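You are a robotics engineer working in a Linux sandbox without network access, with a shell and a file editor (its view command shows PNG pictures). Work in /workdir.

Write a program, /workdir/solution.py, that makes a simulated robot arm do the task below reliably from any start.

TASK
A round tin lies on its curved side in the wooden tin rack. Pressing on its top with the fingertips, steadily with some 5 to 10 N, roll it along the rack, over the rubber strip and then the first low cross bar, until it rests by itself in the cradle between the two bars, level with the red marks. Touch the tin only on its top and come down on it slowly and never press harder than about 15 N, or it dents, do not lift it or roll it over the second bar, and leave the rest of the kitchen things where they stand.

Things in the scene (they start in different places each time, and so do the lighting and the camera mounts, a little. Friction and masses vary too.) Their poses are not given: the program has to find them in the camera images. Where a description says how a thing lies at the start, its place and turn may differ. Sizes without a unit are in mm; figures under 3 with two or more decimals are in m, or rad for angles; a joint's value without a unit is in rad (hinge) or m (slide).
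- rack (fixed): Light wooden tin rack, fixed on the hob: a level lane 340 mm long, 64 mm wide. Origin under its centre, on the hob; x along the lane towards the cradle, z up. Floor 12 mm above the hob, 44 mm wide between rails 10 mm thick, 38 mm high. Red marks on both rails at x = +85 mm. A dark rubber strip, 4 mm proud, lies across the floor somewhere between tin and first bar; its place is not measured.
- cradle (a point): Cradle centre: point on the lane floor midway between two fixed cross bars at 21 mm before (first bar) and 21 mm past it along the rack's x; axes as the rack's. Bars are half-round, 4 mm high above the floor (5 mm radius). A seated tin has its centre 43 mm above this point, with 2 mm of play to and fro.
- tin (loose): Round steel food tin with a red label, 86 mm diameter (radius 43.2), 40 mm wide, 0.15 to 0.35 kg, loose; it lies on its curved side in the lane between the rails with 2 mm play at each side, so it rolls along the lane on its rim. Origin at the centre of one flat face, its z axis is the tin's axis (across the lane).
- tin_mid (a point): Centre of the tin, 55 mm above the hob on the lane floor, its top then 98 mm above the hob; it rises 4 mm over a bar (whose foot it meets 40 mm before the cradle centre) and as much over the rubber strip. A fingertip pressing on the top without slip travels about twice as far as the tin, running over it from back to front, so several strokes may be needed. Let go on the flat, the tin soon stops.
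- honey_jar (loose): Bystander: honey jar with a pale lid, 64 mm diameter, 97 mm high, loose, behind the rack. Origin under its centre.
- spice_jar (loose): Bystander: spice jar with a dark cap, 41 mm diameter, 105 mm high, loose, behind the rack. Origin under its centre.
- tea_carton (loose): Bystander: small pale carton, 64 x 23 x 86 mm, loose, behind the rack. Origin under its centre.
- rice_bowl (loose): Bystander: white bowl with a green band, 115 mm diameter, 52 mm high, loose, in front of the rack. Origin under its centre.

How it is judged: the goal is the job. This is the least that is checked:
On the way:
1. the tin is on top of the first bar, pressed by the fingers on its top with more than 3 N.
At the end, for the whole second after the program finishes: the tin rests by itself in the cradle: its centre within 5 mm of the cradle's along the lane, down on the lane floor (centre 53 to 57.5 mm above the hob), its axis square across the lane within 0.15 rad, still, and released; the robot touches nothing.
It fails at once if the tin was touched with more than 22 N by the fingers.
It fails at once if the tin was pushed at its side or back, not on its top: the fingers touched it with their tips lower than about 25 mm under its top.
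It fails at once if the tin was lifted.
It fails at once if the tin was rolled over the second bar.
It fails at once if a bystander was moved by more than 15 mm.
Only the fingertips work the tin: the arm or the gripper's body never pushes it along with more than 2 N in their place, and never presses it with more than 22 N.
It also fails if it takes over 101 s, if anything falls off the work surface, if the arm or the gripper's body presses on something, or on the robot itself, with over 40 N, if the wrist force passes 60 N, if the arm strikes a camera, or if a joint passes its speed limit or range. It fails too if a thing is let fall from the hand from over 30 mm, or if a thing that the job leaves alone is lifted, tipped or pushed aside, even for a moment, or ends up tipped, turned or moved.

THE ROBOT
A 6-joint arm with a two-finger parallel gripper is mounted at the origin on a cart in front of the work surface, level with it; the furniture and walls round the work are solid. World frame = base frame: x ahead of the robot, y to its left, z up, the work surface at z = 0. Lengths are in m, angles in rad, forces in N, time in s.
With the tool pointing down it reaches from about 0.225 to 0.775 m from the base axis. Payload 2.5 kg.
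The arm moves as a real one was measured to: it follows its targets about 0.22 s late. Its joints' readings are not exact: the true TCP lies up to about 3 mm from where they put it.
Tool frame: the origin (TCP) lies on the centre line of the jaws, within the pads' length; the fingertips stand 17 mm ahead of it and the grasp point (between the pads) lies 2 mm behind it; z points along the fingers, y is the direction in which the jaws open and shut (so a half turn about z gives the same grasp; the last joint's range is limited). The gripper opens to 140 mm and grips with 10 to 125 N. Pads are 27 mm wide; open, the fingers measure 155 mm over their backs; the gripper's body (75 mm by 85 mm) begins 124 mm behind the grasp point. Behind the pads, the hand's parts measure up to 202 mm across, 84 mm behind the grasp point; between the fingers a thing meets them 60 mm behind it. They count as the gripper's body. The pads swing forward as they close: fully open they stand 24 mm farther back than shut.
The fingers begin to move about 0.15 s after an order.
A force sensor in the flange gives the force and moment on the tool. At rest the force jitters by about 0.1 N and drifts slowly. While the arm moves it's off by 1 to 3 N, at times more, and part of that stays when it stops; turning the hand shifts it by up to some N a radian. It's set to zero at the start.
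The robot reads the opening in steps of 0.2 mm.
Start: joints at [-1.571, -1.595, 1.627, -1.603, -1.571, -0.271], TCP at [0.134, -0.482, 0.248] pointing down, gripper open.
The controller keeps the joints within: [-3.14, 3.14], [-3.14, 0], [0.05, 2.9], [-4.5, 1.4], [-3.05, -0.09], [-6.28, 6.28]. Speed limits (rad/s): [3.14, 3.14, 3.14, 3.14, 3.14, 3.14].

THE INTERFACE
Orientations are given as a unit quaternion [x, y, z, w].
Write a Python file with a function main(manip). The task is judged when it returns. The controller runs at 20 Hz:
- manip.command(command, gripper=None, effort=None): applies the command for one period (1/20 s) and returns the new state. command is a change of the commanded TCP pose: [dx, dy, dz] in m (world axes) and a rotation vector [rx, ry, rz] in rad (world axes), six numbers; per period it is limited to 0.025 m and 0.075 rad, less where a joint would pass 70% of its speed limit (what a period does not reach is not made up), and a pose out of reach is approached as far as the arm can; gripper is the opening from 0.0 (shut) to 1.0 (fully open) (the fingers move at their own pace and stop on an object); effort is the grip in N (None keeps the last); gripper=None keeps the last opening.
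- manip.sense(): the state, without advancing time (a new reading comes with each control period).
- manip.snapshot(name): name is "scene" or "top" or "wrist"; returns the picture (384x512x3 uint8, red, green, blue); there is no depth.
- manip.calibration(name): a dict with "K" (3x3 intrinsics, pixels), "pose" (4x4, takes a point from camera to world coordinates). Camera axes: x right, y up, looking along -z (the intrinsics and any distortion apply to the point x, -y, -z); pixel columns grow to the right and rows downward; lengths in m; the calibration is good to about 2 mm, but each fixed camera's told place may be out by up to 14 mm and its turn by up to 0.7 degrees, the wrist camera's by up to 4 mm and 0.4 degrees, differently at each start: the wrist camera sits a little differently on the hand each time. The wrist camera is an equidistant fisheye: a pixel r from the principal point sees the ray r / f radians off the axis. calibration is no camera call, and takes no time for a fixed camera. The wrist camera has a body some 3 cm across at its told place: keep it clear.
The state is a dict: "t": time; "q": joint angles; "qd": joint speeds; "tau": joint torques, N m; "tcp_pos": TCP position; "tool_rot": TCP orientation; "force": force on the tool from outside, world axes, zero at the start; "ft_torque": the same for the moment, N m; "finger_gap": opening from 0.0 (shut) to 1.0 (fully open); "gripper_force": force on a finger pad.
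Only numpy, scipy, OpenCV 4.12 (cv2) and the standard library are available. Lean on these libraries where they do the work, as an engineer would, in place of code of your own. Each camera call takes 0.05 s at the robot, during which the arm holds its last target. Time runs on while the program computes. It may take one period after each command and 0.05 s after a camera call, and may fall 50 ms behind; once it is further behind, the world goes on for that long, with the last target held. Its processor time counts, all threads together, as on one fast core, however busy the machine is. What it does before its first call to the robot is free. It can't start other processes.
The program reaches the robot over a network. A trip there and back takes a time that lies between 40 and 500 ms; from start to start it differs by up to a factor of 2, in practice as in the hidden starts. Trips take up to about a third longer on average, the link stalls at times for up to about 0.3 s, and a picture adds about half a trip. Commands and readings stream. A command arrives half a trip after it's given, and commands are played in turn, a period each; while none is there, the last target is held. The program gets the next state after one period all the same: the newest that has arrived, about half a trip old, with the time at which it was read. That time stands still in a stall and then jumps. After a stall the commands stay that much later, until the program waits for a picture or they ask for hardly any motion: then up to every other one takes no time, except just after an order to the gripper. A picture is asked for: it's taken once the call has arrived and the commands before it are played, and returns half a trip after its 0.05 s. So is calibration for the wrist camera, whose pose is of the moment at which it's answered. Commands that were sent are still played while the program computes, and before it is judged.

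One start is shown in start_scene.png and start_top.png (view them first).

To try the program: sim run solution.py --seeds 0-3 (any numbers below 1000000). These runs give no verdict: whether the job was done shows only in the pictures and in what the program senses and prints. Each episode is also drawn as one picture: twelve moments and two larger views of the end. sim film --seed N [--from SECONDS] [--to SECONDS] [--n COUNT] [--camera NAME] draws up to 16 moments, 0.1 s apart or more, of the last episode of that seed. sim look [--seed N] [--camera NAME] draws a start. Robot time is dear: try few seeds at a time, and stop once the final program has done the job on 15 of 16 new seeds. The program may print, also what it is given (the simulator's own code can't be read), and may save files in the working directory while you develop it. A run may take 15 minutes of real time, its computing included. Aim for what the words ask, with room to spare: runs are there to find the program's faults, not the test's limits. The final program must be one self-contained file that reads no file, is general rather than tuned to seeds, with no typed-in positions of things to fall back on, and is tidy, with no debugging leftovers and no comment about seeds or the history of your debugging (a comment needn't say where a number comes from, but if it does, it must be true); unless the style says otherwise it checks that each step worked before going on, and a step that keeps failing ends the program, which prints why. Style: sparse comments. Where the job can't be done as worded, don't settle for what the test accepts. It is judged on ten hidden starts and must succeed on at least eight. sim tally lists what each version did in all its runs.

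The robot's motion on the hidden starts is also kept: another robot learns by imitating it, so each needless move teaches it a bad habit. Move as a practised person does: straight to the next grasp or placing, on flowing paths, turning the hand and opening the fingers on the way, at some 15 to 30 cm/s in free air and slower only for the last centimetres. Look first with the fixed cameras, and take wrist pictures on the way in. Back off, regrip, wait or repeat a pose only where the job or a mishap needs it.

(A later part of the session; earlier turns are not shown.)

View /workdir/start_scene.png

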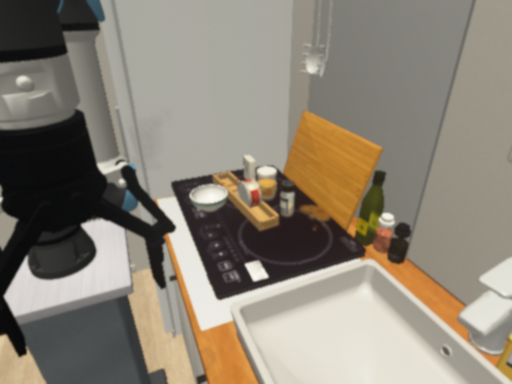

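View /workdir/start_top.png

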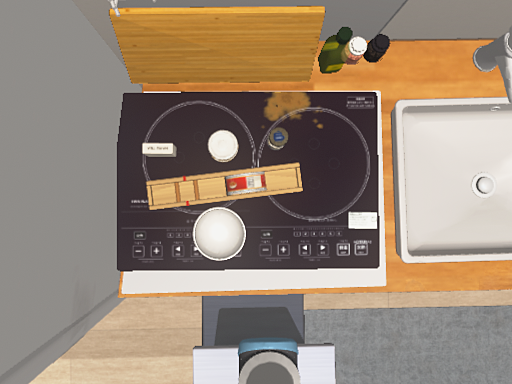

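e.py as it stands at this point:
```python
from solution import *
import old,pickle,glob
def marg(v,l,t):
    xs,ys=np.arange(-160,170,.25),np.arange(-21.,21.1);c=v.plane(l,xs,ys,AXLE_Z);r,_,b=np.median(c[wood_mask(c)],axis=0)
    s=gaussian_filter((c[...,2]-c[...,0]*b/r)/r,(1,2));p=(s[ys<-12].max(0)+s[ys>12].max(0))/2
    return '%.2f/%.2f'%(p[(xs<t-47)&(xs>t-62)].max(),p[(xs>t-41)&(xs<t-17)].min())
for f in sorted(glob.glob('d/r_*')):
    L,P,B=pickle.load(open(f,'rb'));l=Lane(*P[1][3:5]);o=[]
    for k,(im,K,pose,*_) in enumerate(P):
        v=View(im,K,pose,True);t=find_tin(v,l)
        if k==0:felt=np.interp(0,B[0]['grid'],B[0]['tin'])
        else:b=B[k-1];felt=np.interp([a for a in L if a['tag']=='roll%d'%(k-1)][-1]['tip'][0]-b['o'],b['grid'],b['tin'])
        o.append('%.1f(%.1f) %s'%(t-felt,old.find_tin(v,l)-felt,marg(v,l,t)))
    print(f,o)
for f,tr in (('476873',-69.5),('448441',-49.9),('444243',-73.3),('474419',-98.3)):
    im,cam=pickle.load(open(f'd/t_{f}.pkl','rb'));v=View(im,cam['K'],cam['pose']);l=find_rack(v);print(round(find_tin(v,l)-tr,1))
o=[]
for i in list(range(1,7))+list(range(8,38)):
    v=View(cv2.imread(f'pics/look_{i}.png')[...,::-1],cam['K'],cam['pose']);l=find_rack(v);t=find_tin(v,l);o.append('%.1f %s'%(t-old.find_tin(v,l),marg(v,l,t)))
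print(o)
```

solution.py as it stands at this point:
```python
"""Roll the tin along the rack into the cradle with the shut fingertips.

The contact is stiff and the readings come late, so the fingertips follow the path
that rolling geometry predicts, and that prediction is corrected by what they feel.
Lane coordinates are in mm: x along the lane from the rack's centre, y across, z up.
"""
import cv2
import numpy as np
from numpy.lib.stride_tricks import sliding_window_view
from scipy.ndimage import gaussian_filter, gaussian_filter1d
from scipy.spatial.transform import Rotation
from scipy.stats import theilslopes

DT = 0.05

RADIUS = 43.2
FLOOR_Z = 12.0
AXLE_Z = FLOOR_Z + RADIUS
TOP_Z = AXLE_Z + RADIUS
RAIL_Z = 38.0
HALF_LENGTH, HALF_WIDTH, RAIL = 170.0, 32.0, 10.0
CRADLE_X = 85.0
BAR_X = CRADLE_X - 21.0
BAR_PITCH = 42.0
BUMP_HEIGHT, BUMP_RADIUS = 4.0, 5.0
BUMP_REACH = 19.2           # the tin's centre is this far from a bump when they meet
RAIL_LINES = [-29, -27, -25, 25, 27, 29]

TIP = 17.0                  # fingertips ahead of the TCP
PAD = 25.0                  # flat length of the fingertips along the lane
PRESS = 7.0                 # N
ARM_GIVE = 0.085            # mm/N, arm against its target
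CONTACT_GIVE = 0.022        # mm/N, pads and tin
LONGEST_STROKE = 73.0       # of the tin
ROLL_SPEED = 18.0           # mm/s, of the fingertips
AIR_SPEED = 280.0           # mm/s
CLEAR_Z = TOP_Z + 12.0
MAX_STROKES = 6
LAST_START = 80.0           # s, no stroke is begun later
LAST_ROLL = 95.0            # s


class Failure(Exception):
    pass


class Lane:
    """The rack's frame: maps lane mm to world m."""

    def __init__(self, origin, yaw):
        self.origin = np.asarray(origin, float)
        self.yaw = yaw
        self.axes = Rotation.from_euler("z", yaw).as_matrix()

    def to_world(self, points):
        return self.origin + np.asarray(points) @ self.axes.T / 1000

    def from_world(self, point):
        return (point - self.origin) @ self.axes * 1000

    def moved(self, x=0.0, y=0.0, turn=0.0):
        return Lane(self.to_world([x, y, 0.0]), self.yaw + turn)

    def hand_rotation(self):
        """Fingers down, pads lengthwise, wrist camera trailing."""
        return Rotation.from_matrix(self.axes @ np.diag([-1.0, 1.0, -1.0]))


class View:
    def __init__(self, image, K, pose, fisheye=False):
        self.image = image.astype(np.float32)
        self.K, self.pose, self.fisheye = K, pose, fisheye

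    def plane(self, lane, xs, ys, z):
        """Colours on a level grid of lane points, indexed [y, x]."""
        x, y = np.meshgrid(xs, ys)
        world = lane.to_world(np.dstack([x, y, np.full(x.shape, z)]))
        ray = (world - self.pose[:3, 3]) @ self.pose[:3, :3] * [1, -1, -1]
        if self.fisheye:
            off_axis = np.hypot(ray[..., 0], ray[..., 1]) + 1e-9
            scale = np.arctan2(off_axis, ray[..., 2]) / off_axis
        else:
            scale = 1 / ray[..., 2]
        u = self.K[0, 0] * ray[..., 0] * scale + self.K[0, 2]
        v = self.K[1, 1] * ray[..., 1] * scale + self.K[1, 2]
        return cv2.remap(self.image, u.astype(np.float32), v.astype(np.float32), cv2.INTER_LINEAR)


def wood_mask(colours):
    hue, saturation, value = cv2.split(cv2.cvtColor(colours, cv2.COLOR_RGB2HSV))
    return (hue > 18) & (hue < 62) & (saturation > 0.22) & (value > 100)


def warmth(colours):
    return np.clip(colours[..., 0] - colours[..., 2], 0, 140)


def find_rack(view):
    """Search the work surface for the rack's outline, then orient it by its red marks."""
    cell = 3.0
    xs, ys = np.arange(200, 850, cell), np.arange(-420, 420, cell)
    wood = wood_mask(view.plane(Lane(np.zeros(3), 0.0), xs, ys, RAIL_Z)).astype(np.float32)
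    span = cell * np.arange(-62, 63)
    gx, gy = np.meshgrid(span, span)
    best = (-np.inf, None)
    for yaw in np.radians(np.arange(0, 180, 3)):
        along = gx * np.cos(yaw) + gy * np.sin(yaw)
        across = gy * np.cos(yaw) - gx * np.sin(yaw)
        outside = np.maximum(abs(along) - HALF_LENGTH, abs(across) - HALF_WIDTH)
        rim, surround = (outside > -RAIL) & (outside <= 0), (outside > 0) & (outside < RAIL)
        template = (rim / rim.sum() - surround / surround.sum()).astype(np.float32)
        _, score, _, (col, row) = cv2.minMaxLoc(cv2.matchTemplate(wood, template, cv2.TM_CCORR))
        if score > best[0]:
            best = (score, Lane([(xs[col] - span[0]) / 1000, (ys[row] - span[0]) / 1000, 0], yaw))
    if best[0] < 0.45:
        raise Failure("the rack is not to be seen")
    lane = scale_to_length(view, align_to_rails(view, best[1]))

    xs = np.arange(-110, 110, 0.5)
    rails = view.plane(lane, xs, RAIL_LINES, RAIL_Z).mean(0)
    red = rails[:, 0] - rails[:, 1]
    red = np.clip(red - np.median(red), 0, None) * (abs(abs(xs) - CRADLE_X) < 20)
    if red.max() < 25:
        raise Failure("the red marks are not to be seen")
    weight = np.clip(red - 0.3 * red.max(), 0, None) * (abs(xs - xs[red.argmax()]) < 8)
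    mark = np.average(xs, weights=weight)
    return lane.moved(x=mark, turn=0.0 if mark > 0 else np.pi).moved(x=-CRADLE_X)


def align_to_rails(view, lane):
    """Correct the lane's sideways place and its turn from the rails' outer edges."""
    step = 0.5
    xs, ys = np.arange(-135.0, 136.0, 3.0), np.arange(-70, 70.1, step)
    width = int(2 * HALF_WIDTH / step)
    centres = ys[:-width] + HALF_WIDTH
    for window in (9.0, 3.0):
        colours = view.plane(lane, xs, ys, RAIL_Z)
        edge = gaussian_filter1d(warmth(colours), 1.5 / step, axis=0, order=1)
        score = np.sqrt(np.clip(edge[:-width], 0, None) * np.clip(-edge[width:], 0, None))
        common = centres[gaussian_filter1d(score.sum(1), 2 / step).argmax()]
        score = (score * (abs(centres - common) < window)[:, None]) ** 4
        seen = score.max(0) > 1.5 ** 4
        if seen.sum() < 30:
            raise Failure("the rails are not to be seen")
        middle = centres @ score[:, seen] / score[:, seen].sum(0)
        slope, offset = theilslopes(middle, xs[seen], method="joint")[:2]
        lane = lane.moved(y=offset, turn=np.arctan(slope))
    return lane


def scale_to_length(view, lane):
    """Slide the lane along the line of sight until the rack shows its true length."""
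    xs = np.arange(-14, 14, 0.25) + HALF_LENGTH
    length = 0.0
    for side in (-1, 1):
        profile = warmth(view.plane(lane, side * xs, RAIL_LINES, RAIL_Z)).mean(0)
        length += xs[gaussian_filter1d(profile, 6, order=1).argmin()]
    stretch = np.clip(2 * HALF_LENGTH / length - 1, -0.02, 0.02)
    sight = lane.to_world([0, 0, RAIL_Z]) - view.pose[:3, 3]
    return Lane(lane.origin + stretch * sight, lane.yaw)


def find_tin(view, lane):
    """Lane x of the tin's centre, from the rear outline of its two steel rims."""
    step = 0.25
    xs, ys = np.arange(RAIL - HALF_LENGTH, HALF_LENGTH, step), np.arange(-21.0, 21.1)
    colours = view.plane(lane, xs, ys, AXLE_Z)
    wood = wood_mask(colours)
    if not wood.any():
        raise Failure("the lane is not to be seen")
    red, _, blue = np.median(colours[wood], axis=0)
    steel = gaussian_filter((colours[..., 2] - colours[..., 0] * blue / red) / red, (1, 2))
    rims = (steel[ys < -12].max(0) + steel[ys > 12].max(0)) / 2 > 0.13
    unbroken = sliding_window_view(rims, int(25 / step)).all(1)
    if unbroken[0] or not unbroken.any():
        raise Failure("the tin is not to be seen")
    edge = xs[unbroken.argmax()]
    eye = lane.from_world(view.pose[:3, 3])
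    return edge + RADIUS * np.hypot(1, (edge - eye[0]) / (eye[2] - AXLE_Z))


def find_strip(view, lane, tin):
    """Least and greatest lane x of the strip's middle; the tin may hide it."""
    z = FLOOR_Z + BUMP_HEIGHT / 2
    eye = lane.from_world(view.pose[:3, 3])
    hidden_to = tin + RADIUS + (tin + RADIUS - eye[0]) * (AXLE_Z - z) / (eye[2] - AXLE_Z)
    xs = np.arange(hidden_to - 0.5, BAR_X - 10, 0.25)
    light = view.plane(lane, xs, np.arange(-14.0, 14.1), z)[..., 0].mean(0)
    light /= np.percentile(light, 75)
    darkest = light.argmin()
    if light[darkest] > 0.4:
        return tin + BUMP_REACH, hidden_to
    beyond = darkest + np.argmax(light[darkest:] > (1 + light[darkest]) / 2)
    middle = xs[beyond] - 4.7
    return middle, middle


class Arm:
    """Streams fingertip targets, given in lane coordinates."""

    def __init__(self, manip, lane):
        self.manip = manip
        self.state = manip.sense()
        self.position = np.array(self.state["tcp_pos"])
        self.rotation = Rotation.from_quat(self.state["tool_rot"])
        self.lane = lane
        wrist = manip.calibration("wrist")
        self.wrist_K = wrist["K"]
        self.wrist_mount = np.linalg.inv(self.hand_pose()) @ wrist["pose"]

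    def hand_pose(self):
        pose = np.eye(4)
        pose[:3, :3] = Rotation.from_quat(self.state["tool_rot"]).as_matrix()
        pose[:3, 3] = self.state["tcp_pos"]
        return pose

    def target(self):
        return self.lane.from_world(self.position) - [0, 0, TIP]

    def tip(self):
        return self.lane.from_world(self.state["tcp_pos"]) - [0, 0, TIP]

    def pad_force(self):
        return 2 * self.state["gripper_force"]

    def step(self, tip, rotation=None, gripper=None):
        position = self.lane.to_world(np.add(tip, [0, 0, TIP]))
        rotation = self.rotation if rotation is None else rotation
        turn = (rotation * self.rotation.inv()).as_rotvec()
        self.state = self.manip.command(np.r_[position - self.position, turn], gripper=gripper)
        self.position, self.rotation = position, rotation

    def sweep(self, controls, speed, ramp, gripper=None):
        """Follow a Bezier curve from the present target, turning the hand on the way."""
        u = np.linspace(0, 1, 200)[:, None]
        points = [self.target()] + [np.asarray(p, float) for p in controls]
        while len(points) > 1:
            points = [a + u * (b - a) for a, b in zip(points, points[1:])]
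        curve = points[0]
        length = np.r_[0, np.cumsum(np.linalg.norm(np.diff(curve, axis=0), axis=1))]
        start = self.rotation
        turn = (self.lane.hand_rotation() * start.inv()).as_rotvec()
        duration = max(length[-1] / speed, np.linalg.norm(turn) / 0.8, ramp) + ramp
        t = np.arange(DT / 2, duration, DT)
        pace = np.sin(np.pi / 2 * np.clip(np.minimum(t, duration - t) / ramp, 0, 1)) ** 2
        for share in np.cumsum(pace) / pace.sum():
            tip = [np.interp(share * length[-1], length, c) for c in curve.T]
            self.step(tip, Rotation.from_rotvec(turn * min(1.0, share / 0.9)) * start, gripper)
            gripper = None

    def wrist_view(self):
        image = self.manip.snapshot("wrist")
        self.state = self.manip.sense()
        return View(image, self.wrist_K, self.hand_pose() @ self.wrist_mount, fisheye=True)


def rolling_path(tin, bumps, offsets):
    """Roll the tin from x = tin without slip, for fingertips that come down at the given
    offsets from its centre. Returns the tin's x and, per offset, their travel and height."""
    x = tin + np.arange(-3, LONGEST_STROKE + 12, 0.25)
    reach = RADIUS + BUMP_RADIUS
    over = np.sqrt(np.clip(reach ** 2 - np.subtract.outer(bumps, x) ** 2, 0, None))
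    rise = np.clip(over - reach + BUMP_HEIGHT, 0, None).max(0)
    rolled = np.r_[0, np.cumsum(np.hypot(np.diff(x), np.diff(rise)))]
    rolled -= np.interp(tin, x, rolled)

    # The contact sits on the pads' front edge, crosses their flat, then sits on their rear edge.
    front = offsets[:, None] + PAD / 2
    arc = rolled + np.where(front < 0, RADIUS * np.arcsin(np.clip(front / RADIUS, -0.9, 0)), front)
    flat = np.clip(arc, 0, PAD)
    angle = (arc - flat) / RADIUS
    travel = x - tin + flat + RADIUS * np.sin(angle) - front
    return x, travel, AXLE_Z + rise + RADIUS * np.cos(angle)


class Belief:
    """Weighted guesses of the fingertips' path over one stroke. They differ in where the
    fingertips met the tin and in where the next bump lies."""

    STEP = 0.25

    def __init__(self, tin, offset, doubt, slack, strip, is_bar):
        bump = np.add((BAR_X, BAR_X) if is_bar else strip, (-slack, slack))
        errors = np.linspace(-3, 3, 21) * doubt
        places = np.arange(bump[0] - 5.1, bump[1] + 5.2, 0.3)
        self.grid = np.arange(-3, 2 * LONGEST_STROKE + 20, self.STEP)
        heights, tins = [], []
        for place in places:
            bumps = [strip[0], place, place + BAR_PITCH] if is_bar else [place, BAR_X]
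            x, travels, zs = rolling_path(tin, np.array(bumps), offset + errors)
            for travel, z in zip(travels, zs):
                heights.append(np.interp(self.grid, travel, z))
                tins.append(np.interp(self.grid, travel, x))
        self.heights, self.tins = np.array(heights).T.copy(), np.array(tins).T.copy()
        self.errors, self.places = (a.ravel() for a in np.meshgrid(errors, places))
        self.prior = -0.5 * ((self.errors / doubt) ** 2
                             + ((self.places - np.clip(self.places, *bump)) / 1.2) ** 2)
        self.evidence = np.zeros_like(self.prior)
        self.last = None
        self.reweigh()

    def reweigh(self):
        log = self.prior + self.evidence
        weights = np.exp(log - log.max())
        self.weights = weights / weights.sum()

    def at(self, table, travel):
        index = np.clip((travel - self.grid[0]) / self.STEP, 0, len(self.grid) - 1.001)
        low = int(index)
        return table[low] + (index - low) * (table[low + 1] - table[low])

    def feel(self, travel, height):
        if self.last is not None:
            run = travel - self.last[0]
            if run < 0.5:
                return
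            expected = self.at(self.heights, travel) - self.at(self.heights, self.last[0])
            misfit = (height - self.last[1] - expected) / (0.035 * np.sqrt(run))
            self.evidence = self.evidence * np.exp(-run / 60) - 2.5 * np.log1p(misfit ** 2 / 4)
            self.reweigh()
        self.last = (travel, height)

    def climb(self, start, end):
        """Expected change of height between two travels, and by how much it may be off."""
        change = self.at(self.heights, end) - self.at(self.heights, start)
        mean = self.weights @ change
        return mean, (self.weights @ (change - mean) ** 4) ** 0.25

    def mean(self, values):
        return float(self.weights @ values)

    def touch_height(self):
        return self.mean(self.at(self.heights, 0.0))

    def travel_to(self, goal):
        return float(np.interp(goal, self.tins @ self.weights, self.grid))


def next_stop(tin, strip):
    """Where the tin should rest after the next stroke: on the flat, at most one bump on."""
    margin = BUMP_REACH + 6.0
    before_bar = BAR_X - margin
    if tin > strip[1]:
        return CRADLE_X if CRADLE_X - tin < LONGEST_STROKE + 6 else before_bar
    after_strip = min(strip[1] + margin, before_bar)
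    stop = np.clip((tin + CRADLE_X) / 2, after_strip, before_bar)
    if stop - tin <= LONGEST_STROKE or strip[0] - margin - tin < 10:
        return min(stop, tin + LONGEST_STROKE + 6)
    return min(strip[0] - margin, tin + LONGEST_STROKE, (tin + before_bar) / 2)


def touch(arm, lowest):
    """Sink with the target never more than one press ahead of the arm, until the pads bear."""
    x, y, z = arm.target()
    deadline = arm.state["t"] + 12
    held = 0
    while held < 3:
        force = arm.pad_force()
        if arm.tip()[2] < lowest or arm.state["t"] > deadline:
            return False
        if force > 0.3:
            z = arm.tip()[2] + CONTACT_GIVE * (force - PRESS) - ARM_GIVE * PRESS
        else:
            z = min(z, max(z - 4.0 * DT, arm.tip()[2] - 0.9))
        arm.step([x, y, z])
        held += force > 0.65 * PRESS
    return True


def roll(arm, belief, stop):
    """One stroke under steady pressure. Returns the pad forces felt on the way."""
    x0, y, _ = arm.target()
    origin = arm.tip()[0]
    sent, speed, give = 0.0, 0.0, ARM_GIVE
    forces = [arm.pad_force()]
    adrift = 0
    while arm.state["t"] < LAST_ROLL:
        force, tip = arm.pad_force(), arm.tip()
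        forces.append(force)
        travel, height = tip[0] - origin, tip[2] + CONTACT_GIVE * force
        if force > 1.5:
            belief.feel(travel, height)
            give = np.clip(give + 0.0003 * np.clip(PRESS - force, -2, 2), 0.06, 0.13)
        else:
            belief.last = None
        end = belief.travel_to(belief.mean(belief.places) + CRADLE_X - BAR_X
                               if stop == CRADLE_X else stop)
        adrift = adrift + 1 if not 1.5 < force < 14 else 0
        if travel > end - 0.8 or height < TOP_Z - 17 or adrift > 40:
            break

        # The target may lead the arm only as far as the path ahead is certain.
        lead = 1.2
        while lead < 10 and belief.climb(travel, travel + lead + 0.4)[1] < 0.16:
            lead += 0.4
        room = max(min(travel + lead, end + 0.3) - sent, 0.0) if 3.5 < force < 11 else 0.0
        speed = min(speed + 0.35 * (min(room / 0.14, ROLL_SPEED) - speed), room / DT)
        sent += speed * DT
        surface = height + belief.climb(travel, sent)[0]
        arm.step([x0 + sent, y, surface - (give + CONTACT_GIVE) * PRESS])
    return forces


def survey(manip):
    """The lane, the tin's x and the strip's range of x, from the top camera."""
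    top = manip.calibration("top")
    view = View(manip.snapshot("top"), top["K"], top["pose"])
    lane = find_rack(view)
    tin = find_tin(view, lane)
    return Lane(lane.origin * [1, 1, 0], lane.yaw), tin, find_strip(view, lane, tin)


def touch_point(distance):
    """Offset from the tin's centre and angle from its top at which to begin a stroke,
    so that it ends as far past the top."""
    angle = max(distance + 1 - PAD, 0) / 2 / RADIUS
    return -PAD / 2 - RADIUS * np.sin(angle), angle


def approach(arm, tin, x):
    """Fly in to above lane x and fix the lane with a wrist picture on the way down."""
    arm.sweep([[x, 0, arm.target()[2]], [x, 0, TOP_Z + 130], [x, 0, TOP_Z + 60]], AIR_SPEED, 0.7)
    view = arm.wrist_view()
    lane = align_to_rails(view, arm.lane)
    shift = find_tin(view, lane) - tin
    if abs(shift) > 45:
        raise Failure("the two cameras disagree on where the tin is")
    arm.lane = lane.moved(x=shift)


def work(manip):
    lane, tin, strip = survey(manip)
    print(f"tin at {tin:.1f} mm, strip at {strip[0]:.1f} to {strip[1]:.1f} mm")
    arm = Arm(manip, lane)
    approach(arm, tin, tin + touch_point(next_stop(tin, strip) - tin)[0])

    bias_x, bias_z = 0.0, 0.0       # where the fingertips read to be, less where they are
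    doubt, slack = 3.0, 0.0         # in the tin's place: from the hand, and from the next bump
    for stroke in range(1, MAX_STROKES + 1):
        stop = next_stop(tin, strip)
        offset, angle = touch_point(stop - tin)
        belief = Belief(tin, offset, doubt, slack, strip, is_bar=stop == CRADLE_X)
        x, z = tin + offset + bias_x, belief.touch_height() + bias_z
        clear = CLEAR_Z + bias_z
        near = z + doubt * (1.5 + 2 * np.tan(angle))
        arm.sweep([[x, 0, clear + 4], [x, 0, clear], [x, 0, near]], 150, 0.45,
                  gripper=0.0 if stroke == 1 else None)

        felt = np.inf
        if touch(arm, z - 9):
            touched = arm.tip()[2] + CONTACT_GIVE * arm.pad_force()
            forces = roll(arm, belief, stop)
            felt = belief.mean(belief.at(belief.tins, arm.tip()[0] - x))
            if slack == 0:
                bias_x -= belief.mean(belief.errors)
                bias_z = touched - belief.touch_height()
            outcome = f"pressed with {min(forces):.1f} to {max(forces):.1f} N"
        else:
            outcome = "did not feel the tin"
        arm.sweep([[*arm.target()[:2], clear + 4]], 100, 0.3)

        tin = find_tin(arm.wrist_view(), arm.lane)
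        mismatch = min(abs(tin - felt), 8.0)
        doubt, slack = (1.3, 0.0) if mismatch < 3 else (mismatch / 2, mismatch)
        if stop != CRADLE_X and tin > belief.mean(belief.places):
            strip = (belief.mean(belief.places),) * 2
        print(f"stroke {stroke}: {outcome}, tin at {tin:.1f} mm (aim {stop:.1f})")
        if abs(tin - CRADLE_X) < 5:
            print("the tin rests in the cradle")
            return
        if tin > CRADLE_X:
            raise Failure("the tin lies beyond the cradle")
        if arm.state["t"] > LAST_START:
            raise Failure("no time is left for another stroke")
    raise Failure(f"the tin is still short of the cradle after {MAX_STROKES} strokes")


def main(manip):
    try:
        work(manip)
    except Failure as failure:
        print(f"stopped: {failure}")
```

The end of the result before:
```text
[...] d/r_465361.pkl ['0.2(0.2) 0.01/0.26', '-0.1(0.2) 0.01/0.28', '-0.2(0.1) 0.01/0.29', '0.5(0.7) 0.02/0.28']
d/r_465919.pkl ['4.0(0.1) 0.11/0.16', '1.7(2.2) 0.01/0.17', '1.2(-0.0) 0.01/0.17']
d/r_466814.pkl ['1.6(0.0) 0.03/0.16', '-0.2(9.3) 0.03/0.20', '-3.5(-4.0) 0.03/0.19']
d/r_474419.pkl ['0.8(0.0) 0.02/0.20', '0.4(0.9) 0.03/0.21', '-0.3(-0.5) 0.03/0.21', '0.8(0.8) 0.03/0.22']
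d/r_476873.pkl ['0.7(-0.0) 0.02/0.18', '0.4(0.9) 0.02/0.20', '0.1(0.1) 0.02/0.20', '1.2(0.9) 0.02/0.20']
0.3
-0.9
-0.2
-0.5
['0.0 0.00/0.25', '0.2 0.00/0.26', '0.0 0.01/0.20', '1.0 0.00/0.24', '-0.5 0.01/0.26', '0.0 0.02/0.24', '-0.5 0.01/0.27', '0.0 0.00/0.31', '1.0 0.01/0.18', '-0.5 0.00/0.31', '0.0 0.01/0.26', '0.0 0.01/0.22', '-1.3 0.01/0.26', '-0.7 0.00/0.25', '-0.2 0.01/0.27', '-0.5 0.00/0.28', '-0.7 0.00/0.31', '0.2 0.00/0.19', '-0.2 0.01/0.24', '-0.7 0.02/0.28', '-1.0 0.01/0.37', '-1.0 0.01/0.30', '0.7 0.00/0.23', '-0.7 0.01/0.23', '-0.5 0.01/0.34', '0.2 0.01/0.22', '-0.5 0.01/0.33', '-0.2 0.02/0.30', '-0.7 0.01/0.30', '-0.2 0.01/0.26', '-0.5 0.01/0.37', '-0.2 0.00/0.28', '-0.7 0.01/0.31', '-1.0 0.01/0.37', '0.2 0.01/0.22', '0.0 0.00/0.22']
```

```bash
cd /workdir; cat > e2.py <<'E'
from solution import *
import old,pickle,glob
np.set_printoptions(linewidth=200,precision=2,suppress=True)
for f in sorted(glob.glob('d/r_*')):
    L,P,B=pickle.load(open(f,'rb'));l=Lane(*P[1][3:5])
    for k,(im,K,pose,*_) in enumerate(P):
        v=View(im,K,pose,True);t=old.find_tin(v,l)
        xs,ys=np.arange(-160,170,.25),np.arange(-21.,21.1);c=v.plane(l,xs,ys,AXLE_Z);r,_,b=np.median(c[wood_mask(c)],axis=0)
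        s=gaussian_filter((c[...,2]-c[...,0]*b/r)/r,(1,2));p=(s[ys<-12].max(0)+s[ys>12].max(0))/2
        eye=l.from_world(pose[:3,3]);e=t-RADIUS*np.hypot(1,(t-RADIUS-eye[0])/(eye[2]-AXLE_Z))
        if k in(0,len(P)-1):print(f,k,np.interp(e+np.arange(-3,7),xs,p),'strip max %.2f'%p[(xs>-40)&(xs<30)].max() if k else '')
E
python3 e2.py
```

```text
d/r_438758.pkl 0 [0.02 0.01 0.04 0.12 0.18 0.21 0.23 0.25 0.26 0.27] 
d/r_438758.pkl 3 [0.01 0.01 0.06 0.16 0.22 0.25 0.27 0.29 0.3  0.3 ] strip max 0.06
d/r_444073.pkl 0 [ 0.02  0.01 -0.    0.02  0.08  0.12  0.13  0.14  0.14  0.15] 
d/r_444073.pkl 2 [0.02 0.02 0.01 0.05 0.12 0.15 0.16 0.17 0.18 0.18] strip max 0.06
d/r_444243.pkl 0 [0.01 0.01 0.04 0.1  0.15 0.17 0.18 0.19 0.2  0.22] 
d/r_444243.pkl 3 [0.02 0.01 0.06 0.14 0.19 0.21 0.22 0.24 0.25 0.26] strip max 0.06
d/r_448441.pkl 0 [0.02 0.02 0.06 0.13 0.18 0.21 0.23 0.24 0.26 0.27] 
d/r_448441.pkl 2 [0.02 0.02 0.04 0.13 0.21 0.25 0.26 0.28 0.3  0.32] strip max 0.06
d/r_465361.pkl 0 [0.01 0.   0.04 0.14 0.21 0.25 0.27 0.29 0.31 0.32] 
d/r_465361.pkl 3 [0.02 0.02 0.06 0.17 0.25 0.28 0.31 0.33 0.35 0.36] strip max 0.06
d/r_465919.pkl 0 [0.02 0.01 0.04 0.09 0.11 0.12 0.12 0.13 0.14 0.15] 
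d/r_465919.pkl 2 [0.01 0.01 0.03 0.09 0.13 0.15 0.16 0.18 0.19 0.21] strip max 0.06
d/r_466814.pkl 0 [0.02 0.02 0.02 0.07 0.11 0.14 0.15 0.15 0.16 0.17] 
d/r_466814.pkl 2 [0.02 0.02 0.03 0.11 0.16 0.18 0.19 0.2  0.21 0.21] strip max 0.06
d/r_474419.pkl 0 [0.02 0.01 0.04 0.1  0.15 0.17 0.19 0.2  0.2  0.21] 
d/r_474419.pkl 3 [0.03 0.02 0.05 0.14 0.19 0.21 0.23 0.24 0.25 0.26] strip max 0.06
d/r_476873.pkl 0 [0.02 0.01 0.03 0.08 0.14 0.17 0.17 0.18 0.19 0.2 ] 
d/r_476873.pkl 3 [0.02 0.02 0.04 0.12 0.17 0.19 0.2  0.21 0.22 0.23] strip max 0.07
```

```bash
cd /workdir; cat > ed.py <<'E'
s=open('solution.py').read()
def rep(a,b):
    global s
    assert s.count(a)==1,a
    s=s.replace(a,b)
rep(""".max(0)) / 2 > 0.13
    unbroken = sliding_window_view(rims, int(25 / step)).all(1)
""",""".max(0)) / 2
    unbroken = sliding_window_view(rims > 0.09, int(25 / step)).all(1)
""")
rep("""    edge = xs[unbroken.argmax()]
""","""    inside = unbroken.argmax() + int(3 / step)
    edge = xs[inside - np.argmax(rims[inside::-1] < 0.55 * rims[inside])]
""")
open('solution.py','w').write(s)
E
python3 ed.py && python3 e.py
```

```text
d/r_438758.pkl ['0.1(0.1) 0.02/0.23', '0.5(1.0) 0.02/0.23', '-0.5(-0.2) 0.02/0.24', '0.6(0.8) 0.01/0.25']
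d/r_444073.pkl ['0.6(-0.1) 0.02/0.14', '0.9(1.9) 0.01/0.16', '-0.6(-0.9) 0.02/0.16']
d/r_444243.pkl ['0.0(0.0) 0.02/0.18', '-0.5(0.3) 0.02/0.21', '-0.2(0.6) 0.02/0.20', '-0.5(0.0) 0.02/0.21']
d/r_448441.pkl ['-0.1(0.1) 0.03/0.22', '-0.8(-0.0) 0.04/0.26', '-0.1(-0.1) 0.02/0.25']
d/r_465361.pkl ['0.2(0.2) 0.01/0.26', '-0.1(0.2) 0.01/0.28', '-0.2(0.1) 0.01/0.29', '0.5(0.7) 0.02/0.28']
d/r_465919.pkl ['-0.4(0.1) 0.02/0.12', '0.7(2.2) 0.01/0.16', '-0.0(-0.0) 0.01/0.15']
d/r_466814.pkl ['0.3(0.0) 0.02/0.16', '-1.0(9.3) 0.03/0.19', '-4.2(-4.0) 0.03/0.18']
d/r_474419.pkl ['-0.2(0.0) 0.03/0.19', '-0.1(0.9) 0.03/0.21', '-0.8(-0.5) 0.03/0.20', '0.5(0.8) 0.03/0.21']
d/r_476873.pkl ['-0.0(-0.0) 0.02/0.17', '-0.1(0.9) 0.02/0.19', '-0.4(0.1) 0.02/0.19', '0.7(0.9) 0.02/0.19']
0.3
-0.6
-0.5
-0.5
['-0.2 0.00/0.25', '0.0 0.00/0.26', '-0.7 0.01/0.19', '0.7 0.00/0.24', '-0.5 0.01/0.26', '-0.2 0.02/0.23', '-0.5 0.01/0.27', '0.0 0.00/0.31', '0.0 0.01/0.17', '-0.5 0.00/0.31', '0.0 0.01/0.26', '-0.5 0.01/0.21', '-1.0 0.01/0.27', '-0.7 0.00/0.25', '-0.2 0.01/0.27', '-0.5 0.00/0.28', '-0.5 0.00/0.31', '-0.5 0.00/0.18', '-0.5 0.01/0.23', '-0.7 0.02/0.28', '-0.5 0.01/0.39', '-0.7 0.01/0.31', '0.2 -0.00/0.22', '-1.0 0.01/0.23', '-0.2 0.01/0.35', '-0.2 0.01/0.21', '-0.2 0.01/0.34', '0.0 0.02/0.31', '-0.5 0.01/0.31', '-0.2 0.01/0.26', '0.0 0.01/0.38', '-0.2 0.00/0.28', '-0.5 0.01/0.32', '-0.7 0.01/0.38', '-0.2 0.01/0.21', '-0.7 0.00/0.21']
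```

```bash
cd /workdir; sim run solution.py --seeds 1002,2000-2003 | tee f2
```

```text
seed 1002: ran (35.27 s, 0.1 s of it while the program computed)
  peaks (forces smoothed over 0.04 s; joint_speed as a share of its limit): {'wrist_N': 7.94, 'joint_speed': 0.26}
  printed:
    tin at -53.0 mm, strip at -10.9 to -10.9 mm
    stroke 1: pressed with 5.5 to 7.7 N, tin at 14.7 mm (aim 16.0)
    stroke 2: pressed with 5.3 to 7.8 N, tin at 84.7 mm (aim 85.0)
    the tin rests in the cradle
seed 2000: ran (45.23 s, 0.12 s of it while the program computed)
  peaks (forces smoothed over 0.04 s; joint_speed as a share of its limit): {'wrist_N': 8.81, 'joint_speed': 0.24}
  printed:
    tin at -70.6 mm, strip at -0.2 to -0.2 mm
    stroke 1: pressed with 5.4 to 7.7 N, tin at -25.5 mm (aim -25.4)
    stroke 2: pressed with 5.5 to 8.8 N, tin at 29.5 mm (aim 29.8)
    stroke 3: pressed with 5.2 to 8.5 N, tin at 84.7 mm (aim 85.0)
    the tin rests in the cradle
seed 2001: ran (48.4 s, 0.22 s of it while the program computed)
  peaks (forces smoothed over 0.04 s; joint_speed as a share of its limit): {'wrist_N': 9.06, 'joint_speed': 0.2}
  printed:
    tin at -87.2 mm, strip at -7.3 to -7.3 mm
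    stroke 1: pressed with 5.2 to 7.8 N, tin at -32.5 mm (aim -32.5)
    stroke 2: pressed with 5.2 to 8.8 N, tin at 26.5 mm (aim 26.3)
    stroke 3: pressed with 5.4 to 8.9 N, tin at 85.8 mm (aim 85.0)
    the tin rests in the cradle
seed 2002: ran (40.65 s, 0.1 s of it while the program computed)
  peaks (forces smoothed over 0.04 s; joint_speed as a share of its limit): {'wrist_N': 9.21, 'joint_speed': 0.31}
  printed:
    tin at -50.5 mm, strip at 1.2 to 1.2 mm
    stroke 1: pressed with 6.4 to 8.5 N, tin at -24.3 mm (aim -24.0)
    stroke 2: pressed with 5.3 to 9.1 N, tin at 30.5 mm (aim 30.3)
    stroke 3: pressed with 5.6 to 8.0 N, tin at 84.7 mm (aim 85.0)
    the tin rests in the cradle
seed 2003: ran (45.95 s, 0.08 s of it while the program computed)
  peaks (forces smoothed over 0.04 s; joint_speed as a share of its limit): {'wrist_N': 9.39, 'joint_speed': 0.22}
  printed:
    tin at -84.6 mm, strip at 11.2 to 11.2 mm
    stroke 1: pressed with 5.3 to 8.0 N, tin at -22.5 mm (aim -22.9)
    stroke 2: pressed with 5.5 to 9.3 N, tin at 37.0 mm (aim 36.4)
    stroke 3: pressed with 6.0 to 8.4 N, tin at 86.5 mm (aim 85.0)
    the tin rests in the cradle
seed 1002 drawn, picture: /workdir/pics/film_25_1002.png
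seed 2000 drawn, picture: /workdir/pics/film_25_2000.png
seed 2001 drawn, picture: /workdir/pics/film_25_2001.png
seed 2002 drawn, picture: /workdir/pics/film_25_2002.png
seed 2003 drawn, picture: /workdir/pics/film_25_2003.png
5 run
```

```bash
cd /workdir; sim run solution.py --seeds 2004-2009 | tee f3 | grep -v -e printed -e drawn
```

View /workdir/pics/film_25_2003.png

```text
seed 2004: ran (44.26 s, 0.16 s of it while the program computed)
  peaks (forces smoothed over 0.04 s; joint_speed as a share of its limit): {'wrist_N': 8.05, 'joint_speed': 0.23}
    tin at -90.2 mm, strip at -3.7 to -3.7 mm
    stroke 1: pressed with 5.4 to 7.6 N, tin at -28.3 mm (aim -28.9)
    stroke 2: pressed with 5.6 to 8.0 N, tin at 28.5 mm (aim 28.4)
    stroke 3: pressed with 5.5 to 7.7 N, tin at 85.2 mm (aim 85.0)
    the tin rests in the cradle
seed 2005: ran (47.38 s, 0.14 s of it while the program computed)
  peaks (forces smoothed over 0.04 s; joint_speed as a share of its limit): {'wrist_N': 9.62, 'joint_speed': 0.19}
    tin at -99.5 mm, strip at -21.7 to -21.7 mm
    stroke 1: pressed with 5.2 to 7.5 N, tin at -46.7 mm (aim -46.9)
    stroke 2: pressed with 5.2 to 8.3 N, tin at 19.0 mm (aim 19.1)
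    stroke 3: pressed with 5.3 to 9.2 N, tin at 85.7 mm (aim 85.0)
    the tin rests in the cradle
seed 2006: ran (41.03 s, 0.21 s of it while the program computed)
  peaks (forces smoothed over 0.04 s; joint_speed as a share of its limit): {'wrist_N': 8.58, 'joint_speed': 0.28}
    tin at -47.3 mm, strip at -28.1 to -2.1 mm
    stroke 1: pressed with 5.6 to 8.4 N, tin at 22.2 mm (aim 23.1)
    stroke 2: pressed with 5.3 to 8.3 N, tin at 85.5 mm (aim 85.0)
    the tin rests in the cradle
seed 2007: ran (40.02 s, 0.07 s of it while the program computed)
  peaks (forces smoothed over 0.04 s; joint_speed as a share of its limit): {'wrist_N': 8.71, 'joint_speed': 0.23}
    tin at -62.3 mm, strip at -12.1 to -12.1 mm
    stroke 1: pressed with 6.8 to 7.3 N, tin at -37.6 mm (aim -37.3)
    stroke 2: pressed with 5.4 to 8.1 N, tin at 24.0 mm (aim 23.7)
    stroke 3: pressed with 5.5 to 8.6 N, tin at 85.7 mm (aim 85.0)
    the tin rests in the cradle
seed 2008: ran (45.73 s, 0.09 s of it while the program computed)
  peaks (forces smoothed over 0.04 s; joint_speed as a share of its limit): {'wrist_N': 8.35, 'joint_speed': 0.32}
    tin at -96.0 mm, strip at -14.0 to -14.0 mm
    stroke 1: pressed with 6.1 to 8.2 N, tin at -39.3 mm (aim -39.2)
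    stroke 2: pressed with 5.0 to 8.2 N, tin at 23.2 mm (aim 22.9)
    stroke 3: pressed with 5.4 to 7.9 N, tin at 85.5 mm (aim 85.0)
    the tin rests in the cradle
seed 2009: ran (41.05 s, 0.08 s of it while the program computed)
  peaks (forces smoothed over 0.04 s; joint_speed as a share of its limit): {'wrist_N': 8.4, 'joint_speed': 0.29}
    tin at -59.5 mm, strip at -10.8 to -10.8 mm
    stroke 1: pressed with 6.3 to 8.0 N, tin at -36.8 mm (aim -36.0)
    stroke 2: pressed with 4.8 to 8.4 N, tin at 24.2 mm (aim 24.1)
    stroke 3: pressed with 5.5 to 8.1 N, tin at 84.7 mm (aim 85.0)
    the tin rests in the cradle
6 run
```

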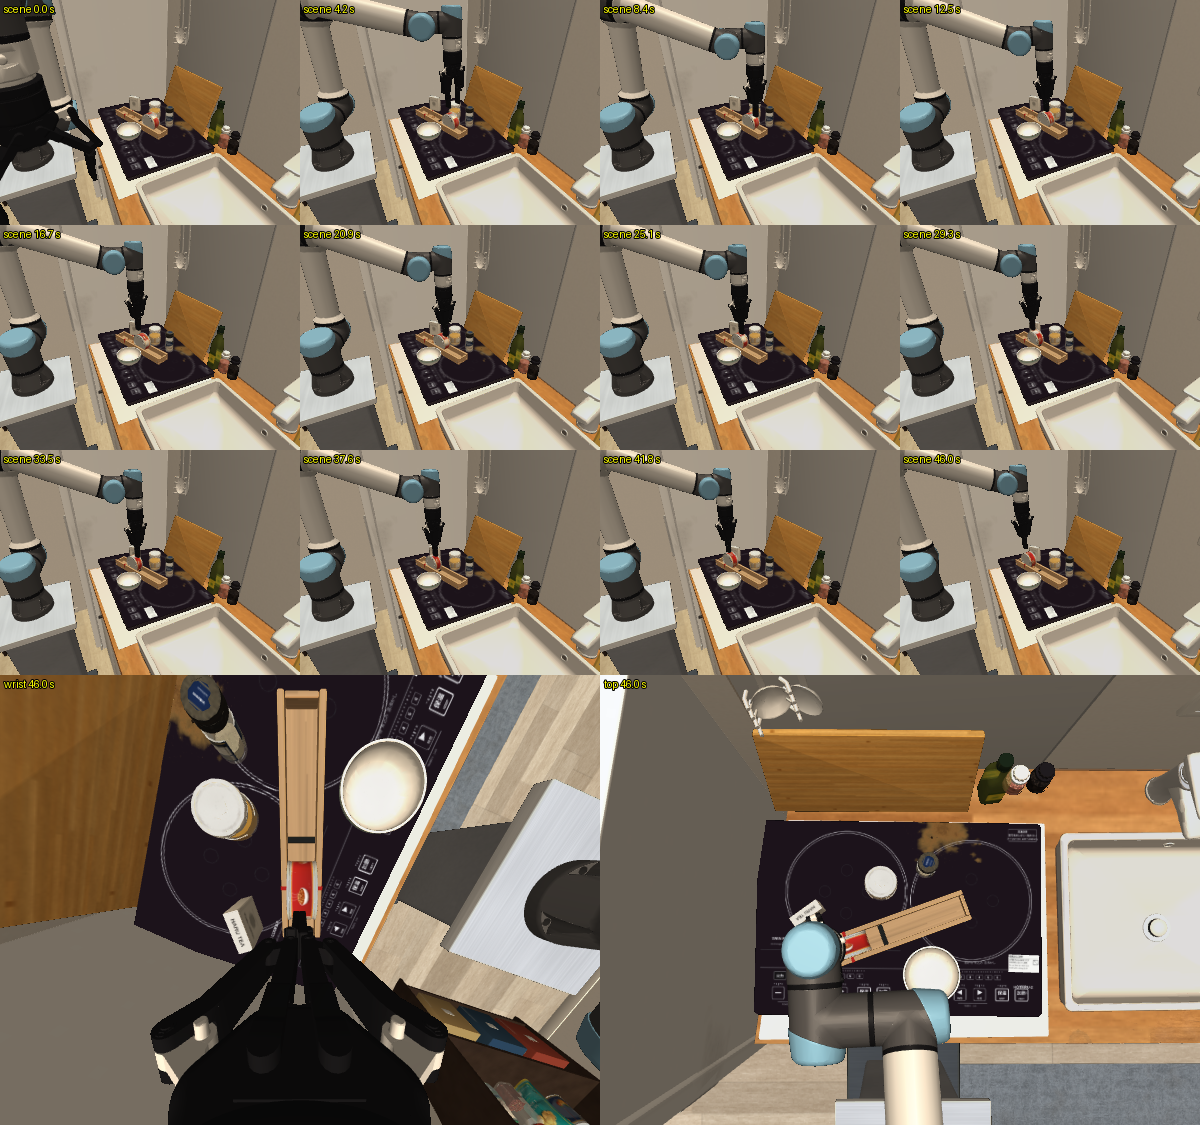

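```bash
cd /workdir; sim run solution.py --seeds 2010-2015 | tee f4 | grep -v -e printed -e drawn; python3 - <<'E'
import cv2,glob,numpy as np
o=[]
for s in range(2000,2016):
    im=cv2.imread(glob.glob(f'pics/film_*_{s}.png')[0])[730:980,130:470].copy();cv2.putText(im,str(s),(3,15),0,.5,(0,255,0));o.append(im)
cv2.imwrite('m.png',np.vstack([np.hstack(o[i:i+4]) for i in range(0,16,4)]))
E
sim tally solution.py | tail -30; awk 'length>105' solution.py; python3 -m pyflakes solution.py 2>&1 | head
```

View /workdir/m.png

```text
seed 2010: ran (43.88 s, 0.08 s of it while the program computed)
  peaks (forces smoothed over 0.04 s; joint_speed as a share of its limit): {'wrist_N': 8.76, 'joint_speed': 0.28}
    tin at -88.7 mm, strip at 7.0 to 7.0 mm
    stroke 1: pressed with 5.6 to 7.9 N, tin at -25.0 mm (aim -25.0)
    stroke 2: pressed with 5.6 to 8.7 N, tin at 32.5 mm (aim 32.2)
    stroke 3: pressed with 5.7 to 7.9 N, tin at 85.5 mm (aim 85.0)
    the tin rests in the cradle
seed 2011: ran (46.25 s, 0.1 s of it while the program computed)
  peaks (forces smoothed over 0.04 s; joint_speed as a share of its limit): {'wrist_N': 8.98, 'joint_speed': 0.28}
    tin at -98.1 mm, strip at -0.1 to -0.1 mm
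    stroke 1: pressed with 5.3 to 8.0 N, tin at -30.0 mm (aim -29.7)
    stroke 2: pressed with 5.5 to 8.9 N, tin at 27.7 mm (aim 27.5)
    stroke 3: pressed with 5.7 to 8.0 N, tin at 85.0 mm (aim 85.0)
    the tin rests in the cradle
seed 2012: ran (46.84 s, 0.07 s of it while the program computed)
  peaks (forces smoothed over 0.04 s; joint_speed as a share of its limit): {'wrist_N': 8.79, 'joint_speed': 0.27}
    tin at -95.5 mm, strip at 6.3 to 6.3 mm
    stroke 1: pressed with 5.4 to 7.9 N, tin at -28.8 mm (aim -28.4)
    stroke 2: pressed with 5.5 to 8.7 N, tin at 32.0 mm (aim 31.5)
    stroke 3: pressed with 5.1 to 8.4 N, tin at 85.8 mm (aim 85.0)
    the tin rests in the cradle
seed 2013: ran (39.59 s, 0.1 s of it while the program computed)
  peaks (forces smoothed over 0.04 s; joint_speed as a share of its limit): {'wrist_N': 9.19, 'joint_speed': 0.2}
    tin at -49.2 mm, strip at 6.4 to 6.4 mm
    stroke 1: pressed with 5.7 to 7.9 N, tin at -18.9 mm (aim -18.8)
    stroke 2: pressed with 5.4 to 8.5 N, tin at 33.2 mm (aim 33.1)
    stroke 3: pressed with 5.5 to 9.1 N, tin at 85.7 mm (aim 85.0)
    the tin rests in the cradle
seed 2014: ran (44.42 s, 0.06 s of it while the program computed)
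  peaks (forces smoothed over 0.04 s; joint_speed as a share of its limit): {'wrist_N': 8.18, 'joint_speed': 0.25}
    tin at -62.3 mm, strip at 4.6 to 4.6 mm
    stroke 1: pressed with 5.9 to 8.1 N, tin at -19.9 mm (aim -20.6)
    stroke 2: pressed with 5.6 to 8.0 N, tin at 32.7 mm (aim 32.5)
    stroke 3: pressed with 5.7 to 7.9 N, tin at 86.7 mm (aim 85.0)
    the tin rests in the cradle
seed 2015: ran (44.63 s, 0.07 s of it while the program computed)
  peaks (forces smoothed over 0.04 s; joint_speed as a share of its limit): {'wrist_N': 8.65, 'joint_speed': 0.21}
    tin at -83.2 mm, strip at -16.8 to -16.8 mm
    stroke 1: pressed with 5.5 to 7.5 N, tin at -42.2 mm (aim -42.0)
    stroke 2: pressed with 5.2 to 8.6 N, tin at 21.7 mm (aim 21.4)
    stroke 3: pressed with 5.2 to 8.0 N, tin at 86.0 mm (aim 85.0)
    the tin rests in the cradle
6 run
version 1, probe.py: 1 runs, on seeds 0; peak wrist force 0 N, highest fall 0 mm, largest shift of a thing to be left alone 0 mm
version 2, probe.py: 1 runs, on seeds 0; peak wrist force 14 N, highest fall 0 mm, largest shift of a thing to be left alone 0 mm
version 3, dev.py: 1 runs, on seeds 0; peak wrist force 9 N, highest fall 0 mm, largest shift of a thing to be left alone 0 mm
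version 4, dev.py: 3 runs, on seeds 12,18,29; peak wrist force 9 N, highest fall 0 mm, largest shift of a thing to be left alone 0 mm
version 5, probe.py: 4 runs, on seeds 0,12,18,29; peak wrist force 0 N, highest fall 0 mm, largest shift of a thing to be left alone 0 mm
version 6, dev.py: 3 runs, on seeds 11,18,28; peak wrist force 10 N, highest fall 0 mm, largest shift of a thing to be left alone 0 mm
version 7, dev.py: 2 runs, on seeds 32,35; peak wrist force 9 N, highest fall 0 mm, largest shift of a thing to be left alone 0 mm
version 8, solution.py: 4 runs, on seeds 1000-1003; peak wrist force 10 N, highest fall 0 mm, largest shift of a thing to be left alone 0 mm
version 9, dev.py: 1 runs, on seeds 1002; peak wrist force 10 N, highest fall 0 mm, largest shift of a thing to be left alone 0 mm
version 10, solution.py as it stands: 17 runs, on seeds 1002,2000-2015; peak wrist force 10 N, highest fall 0 mm, largest shift of a thing to be left alone 0 mm
```

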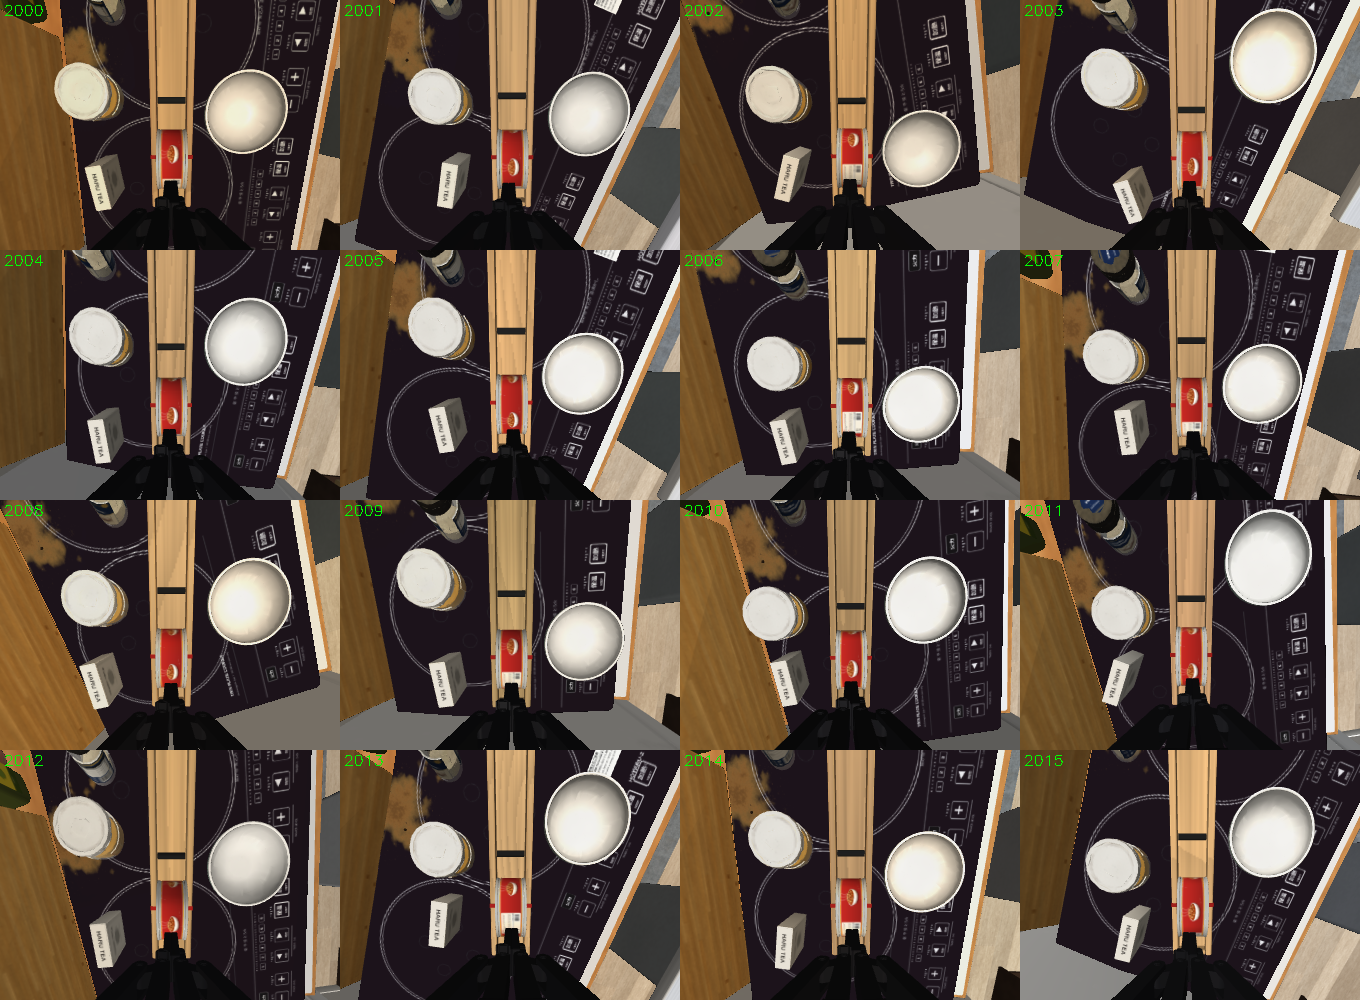

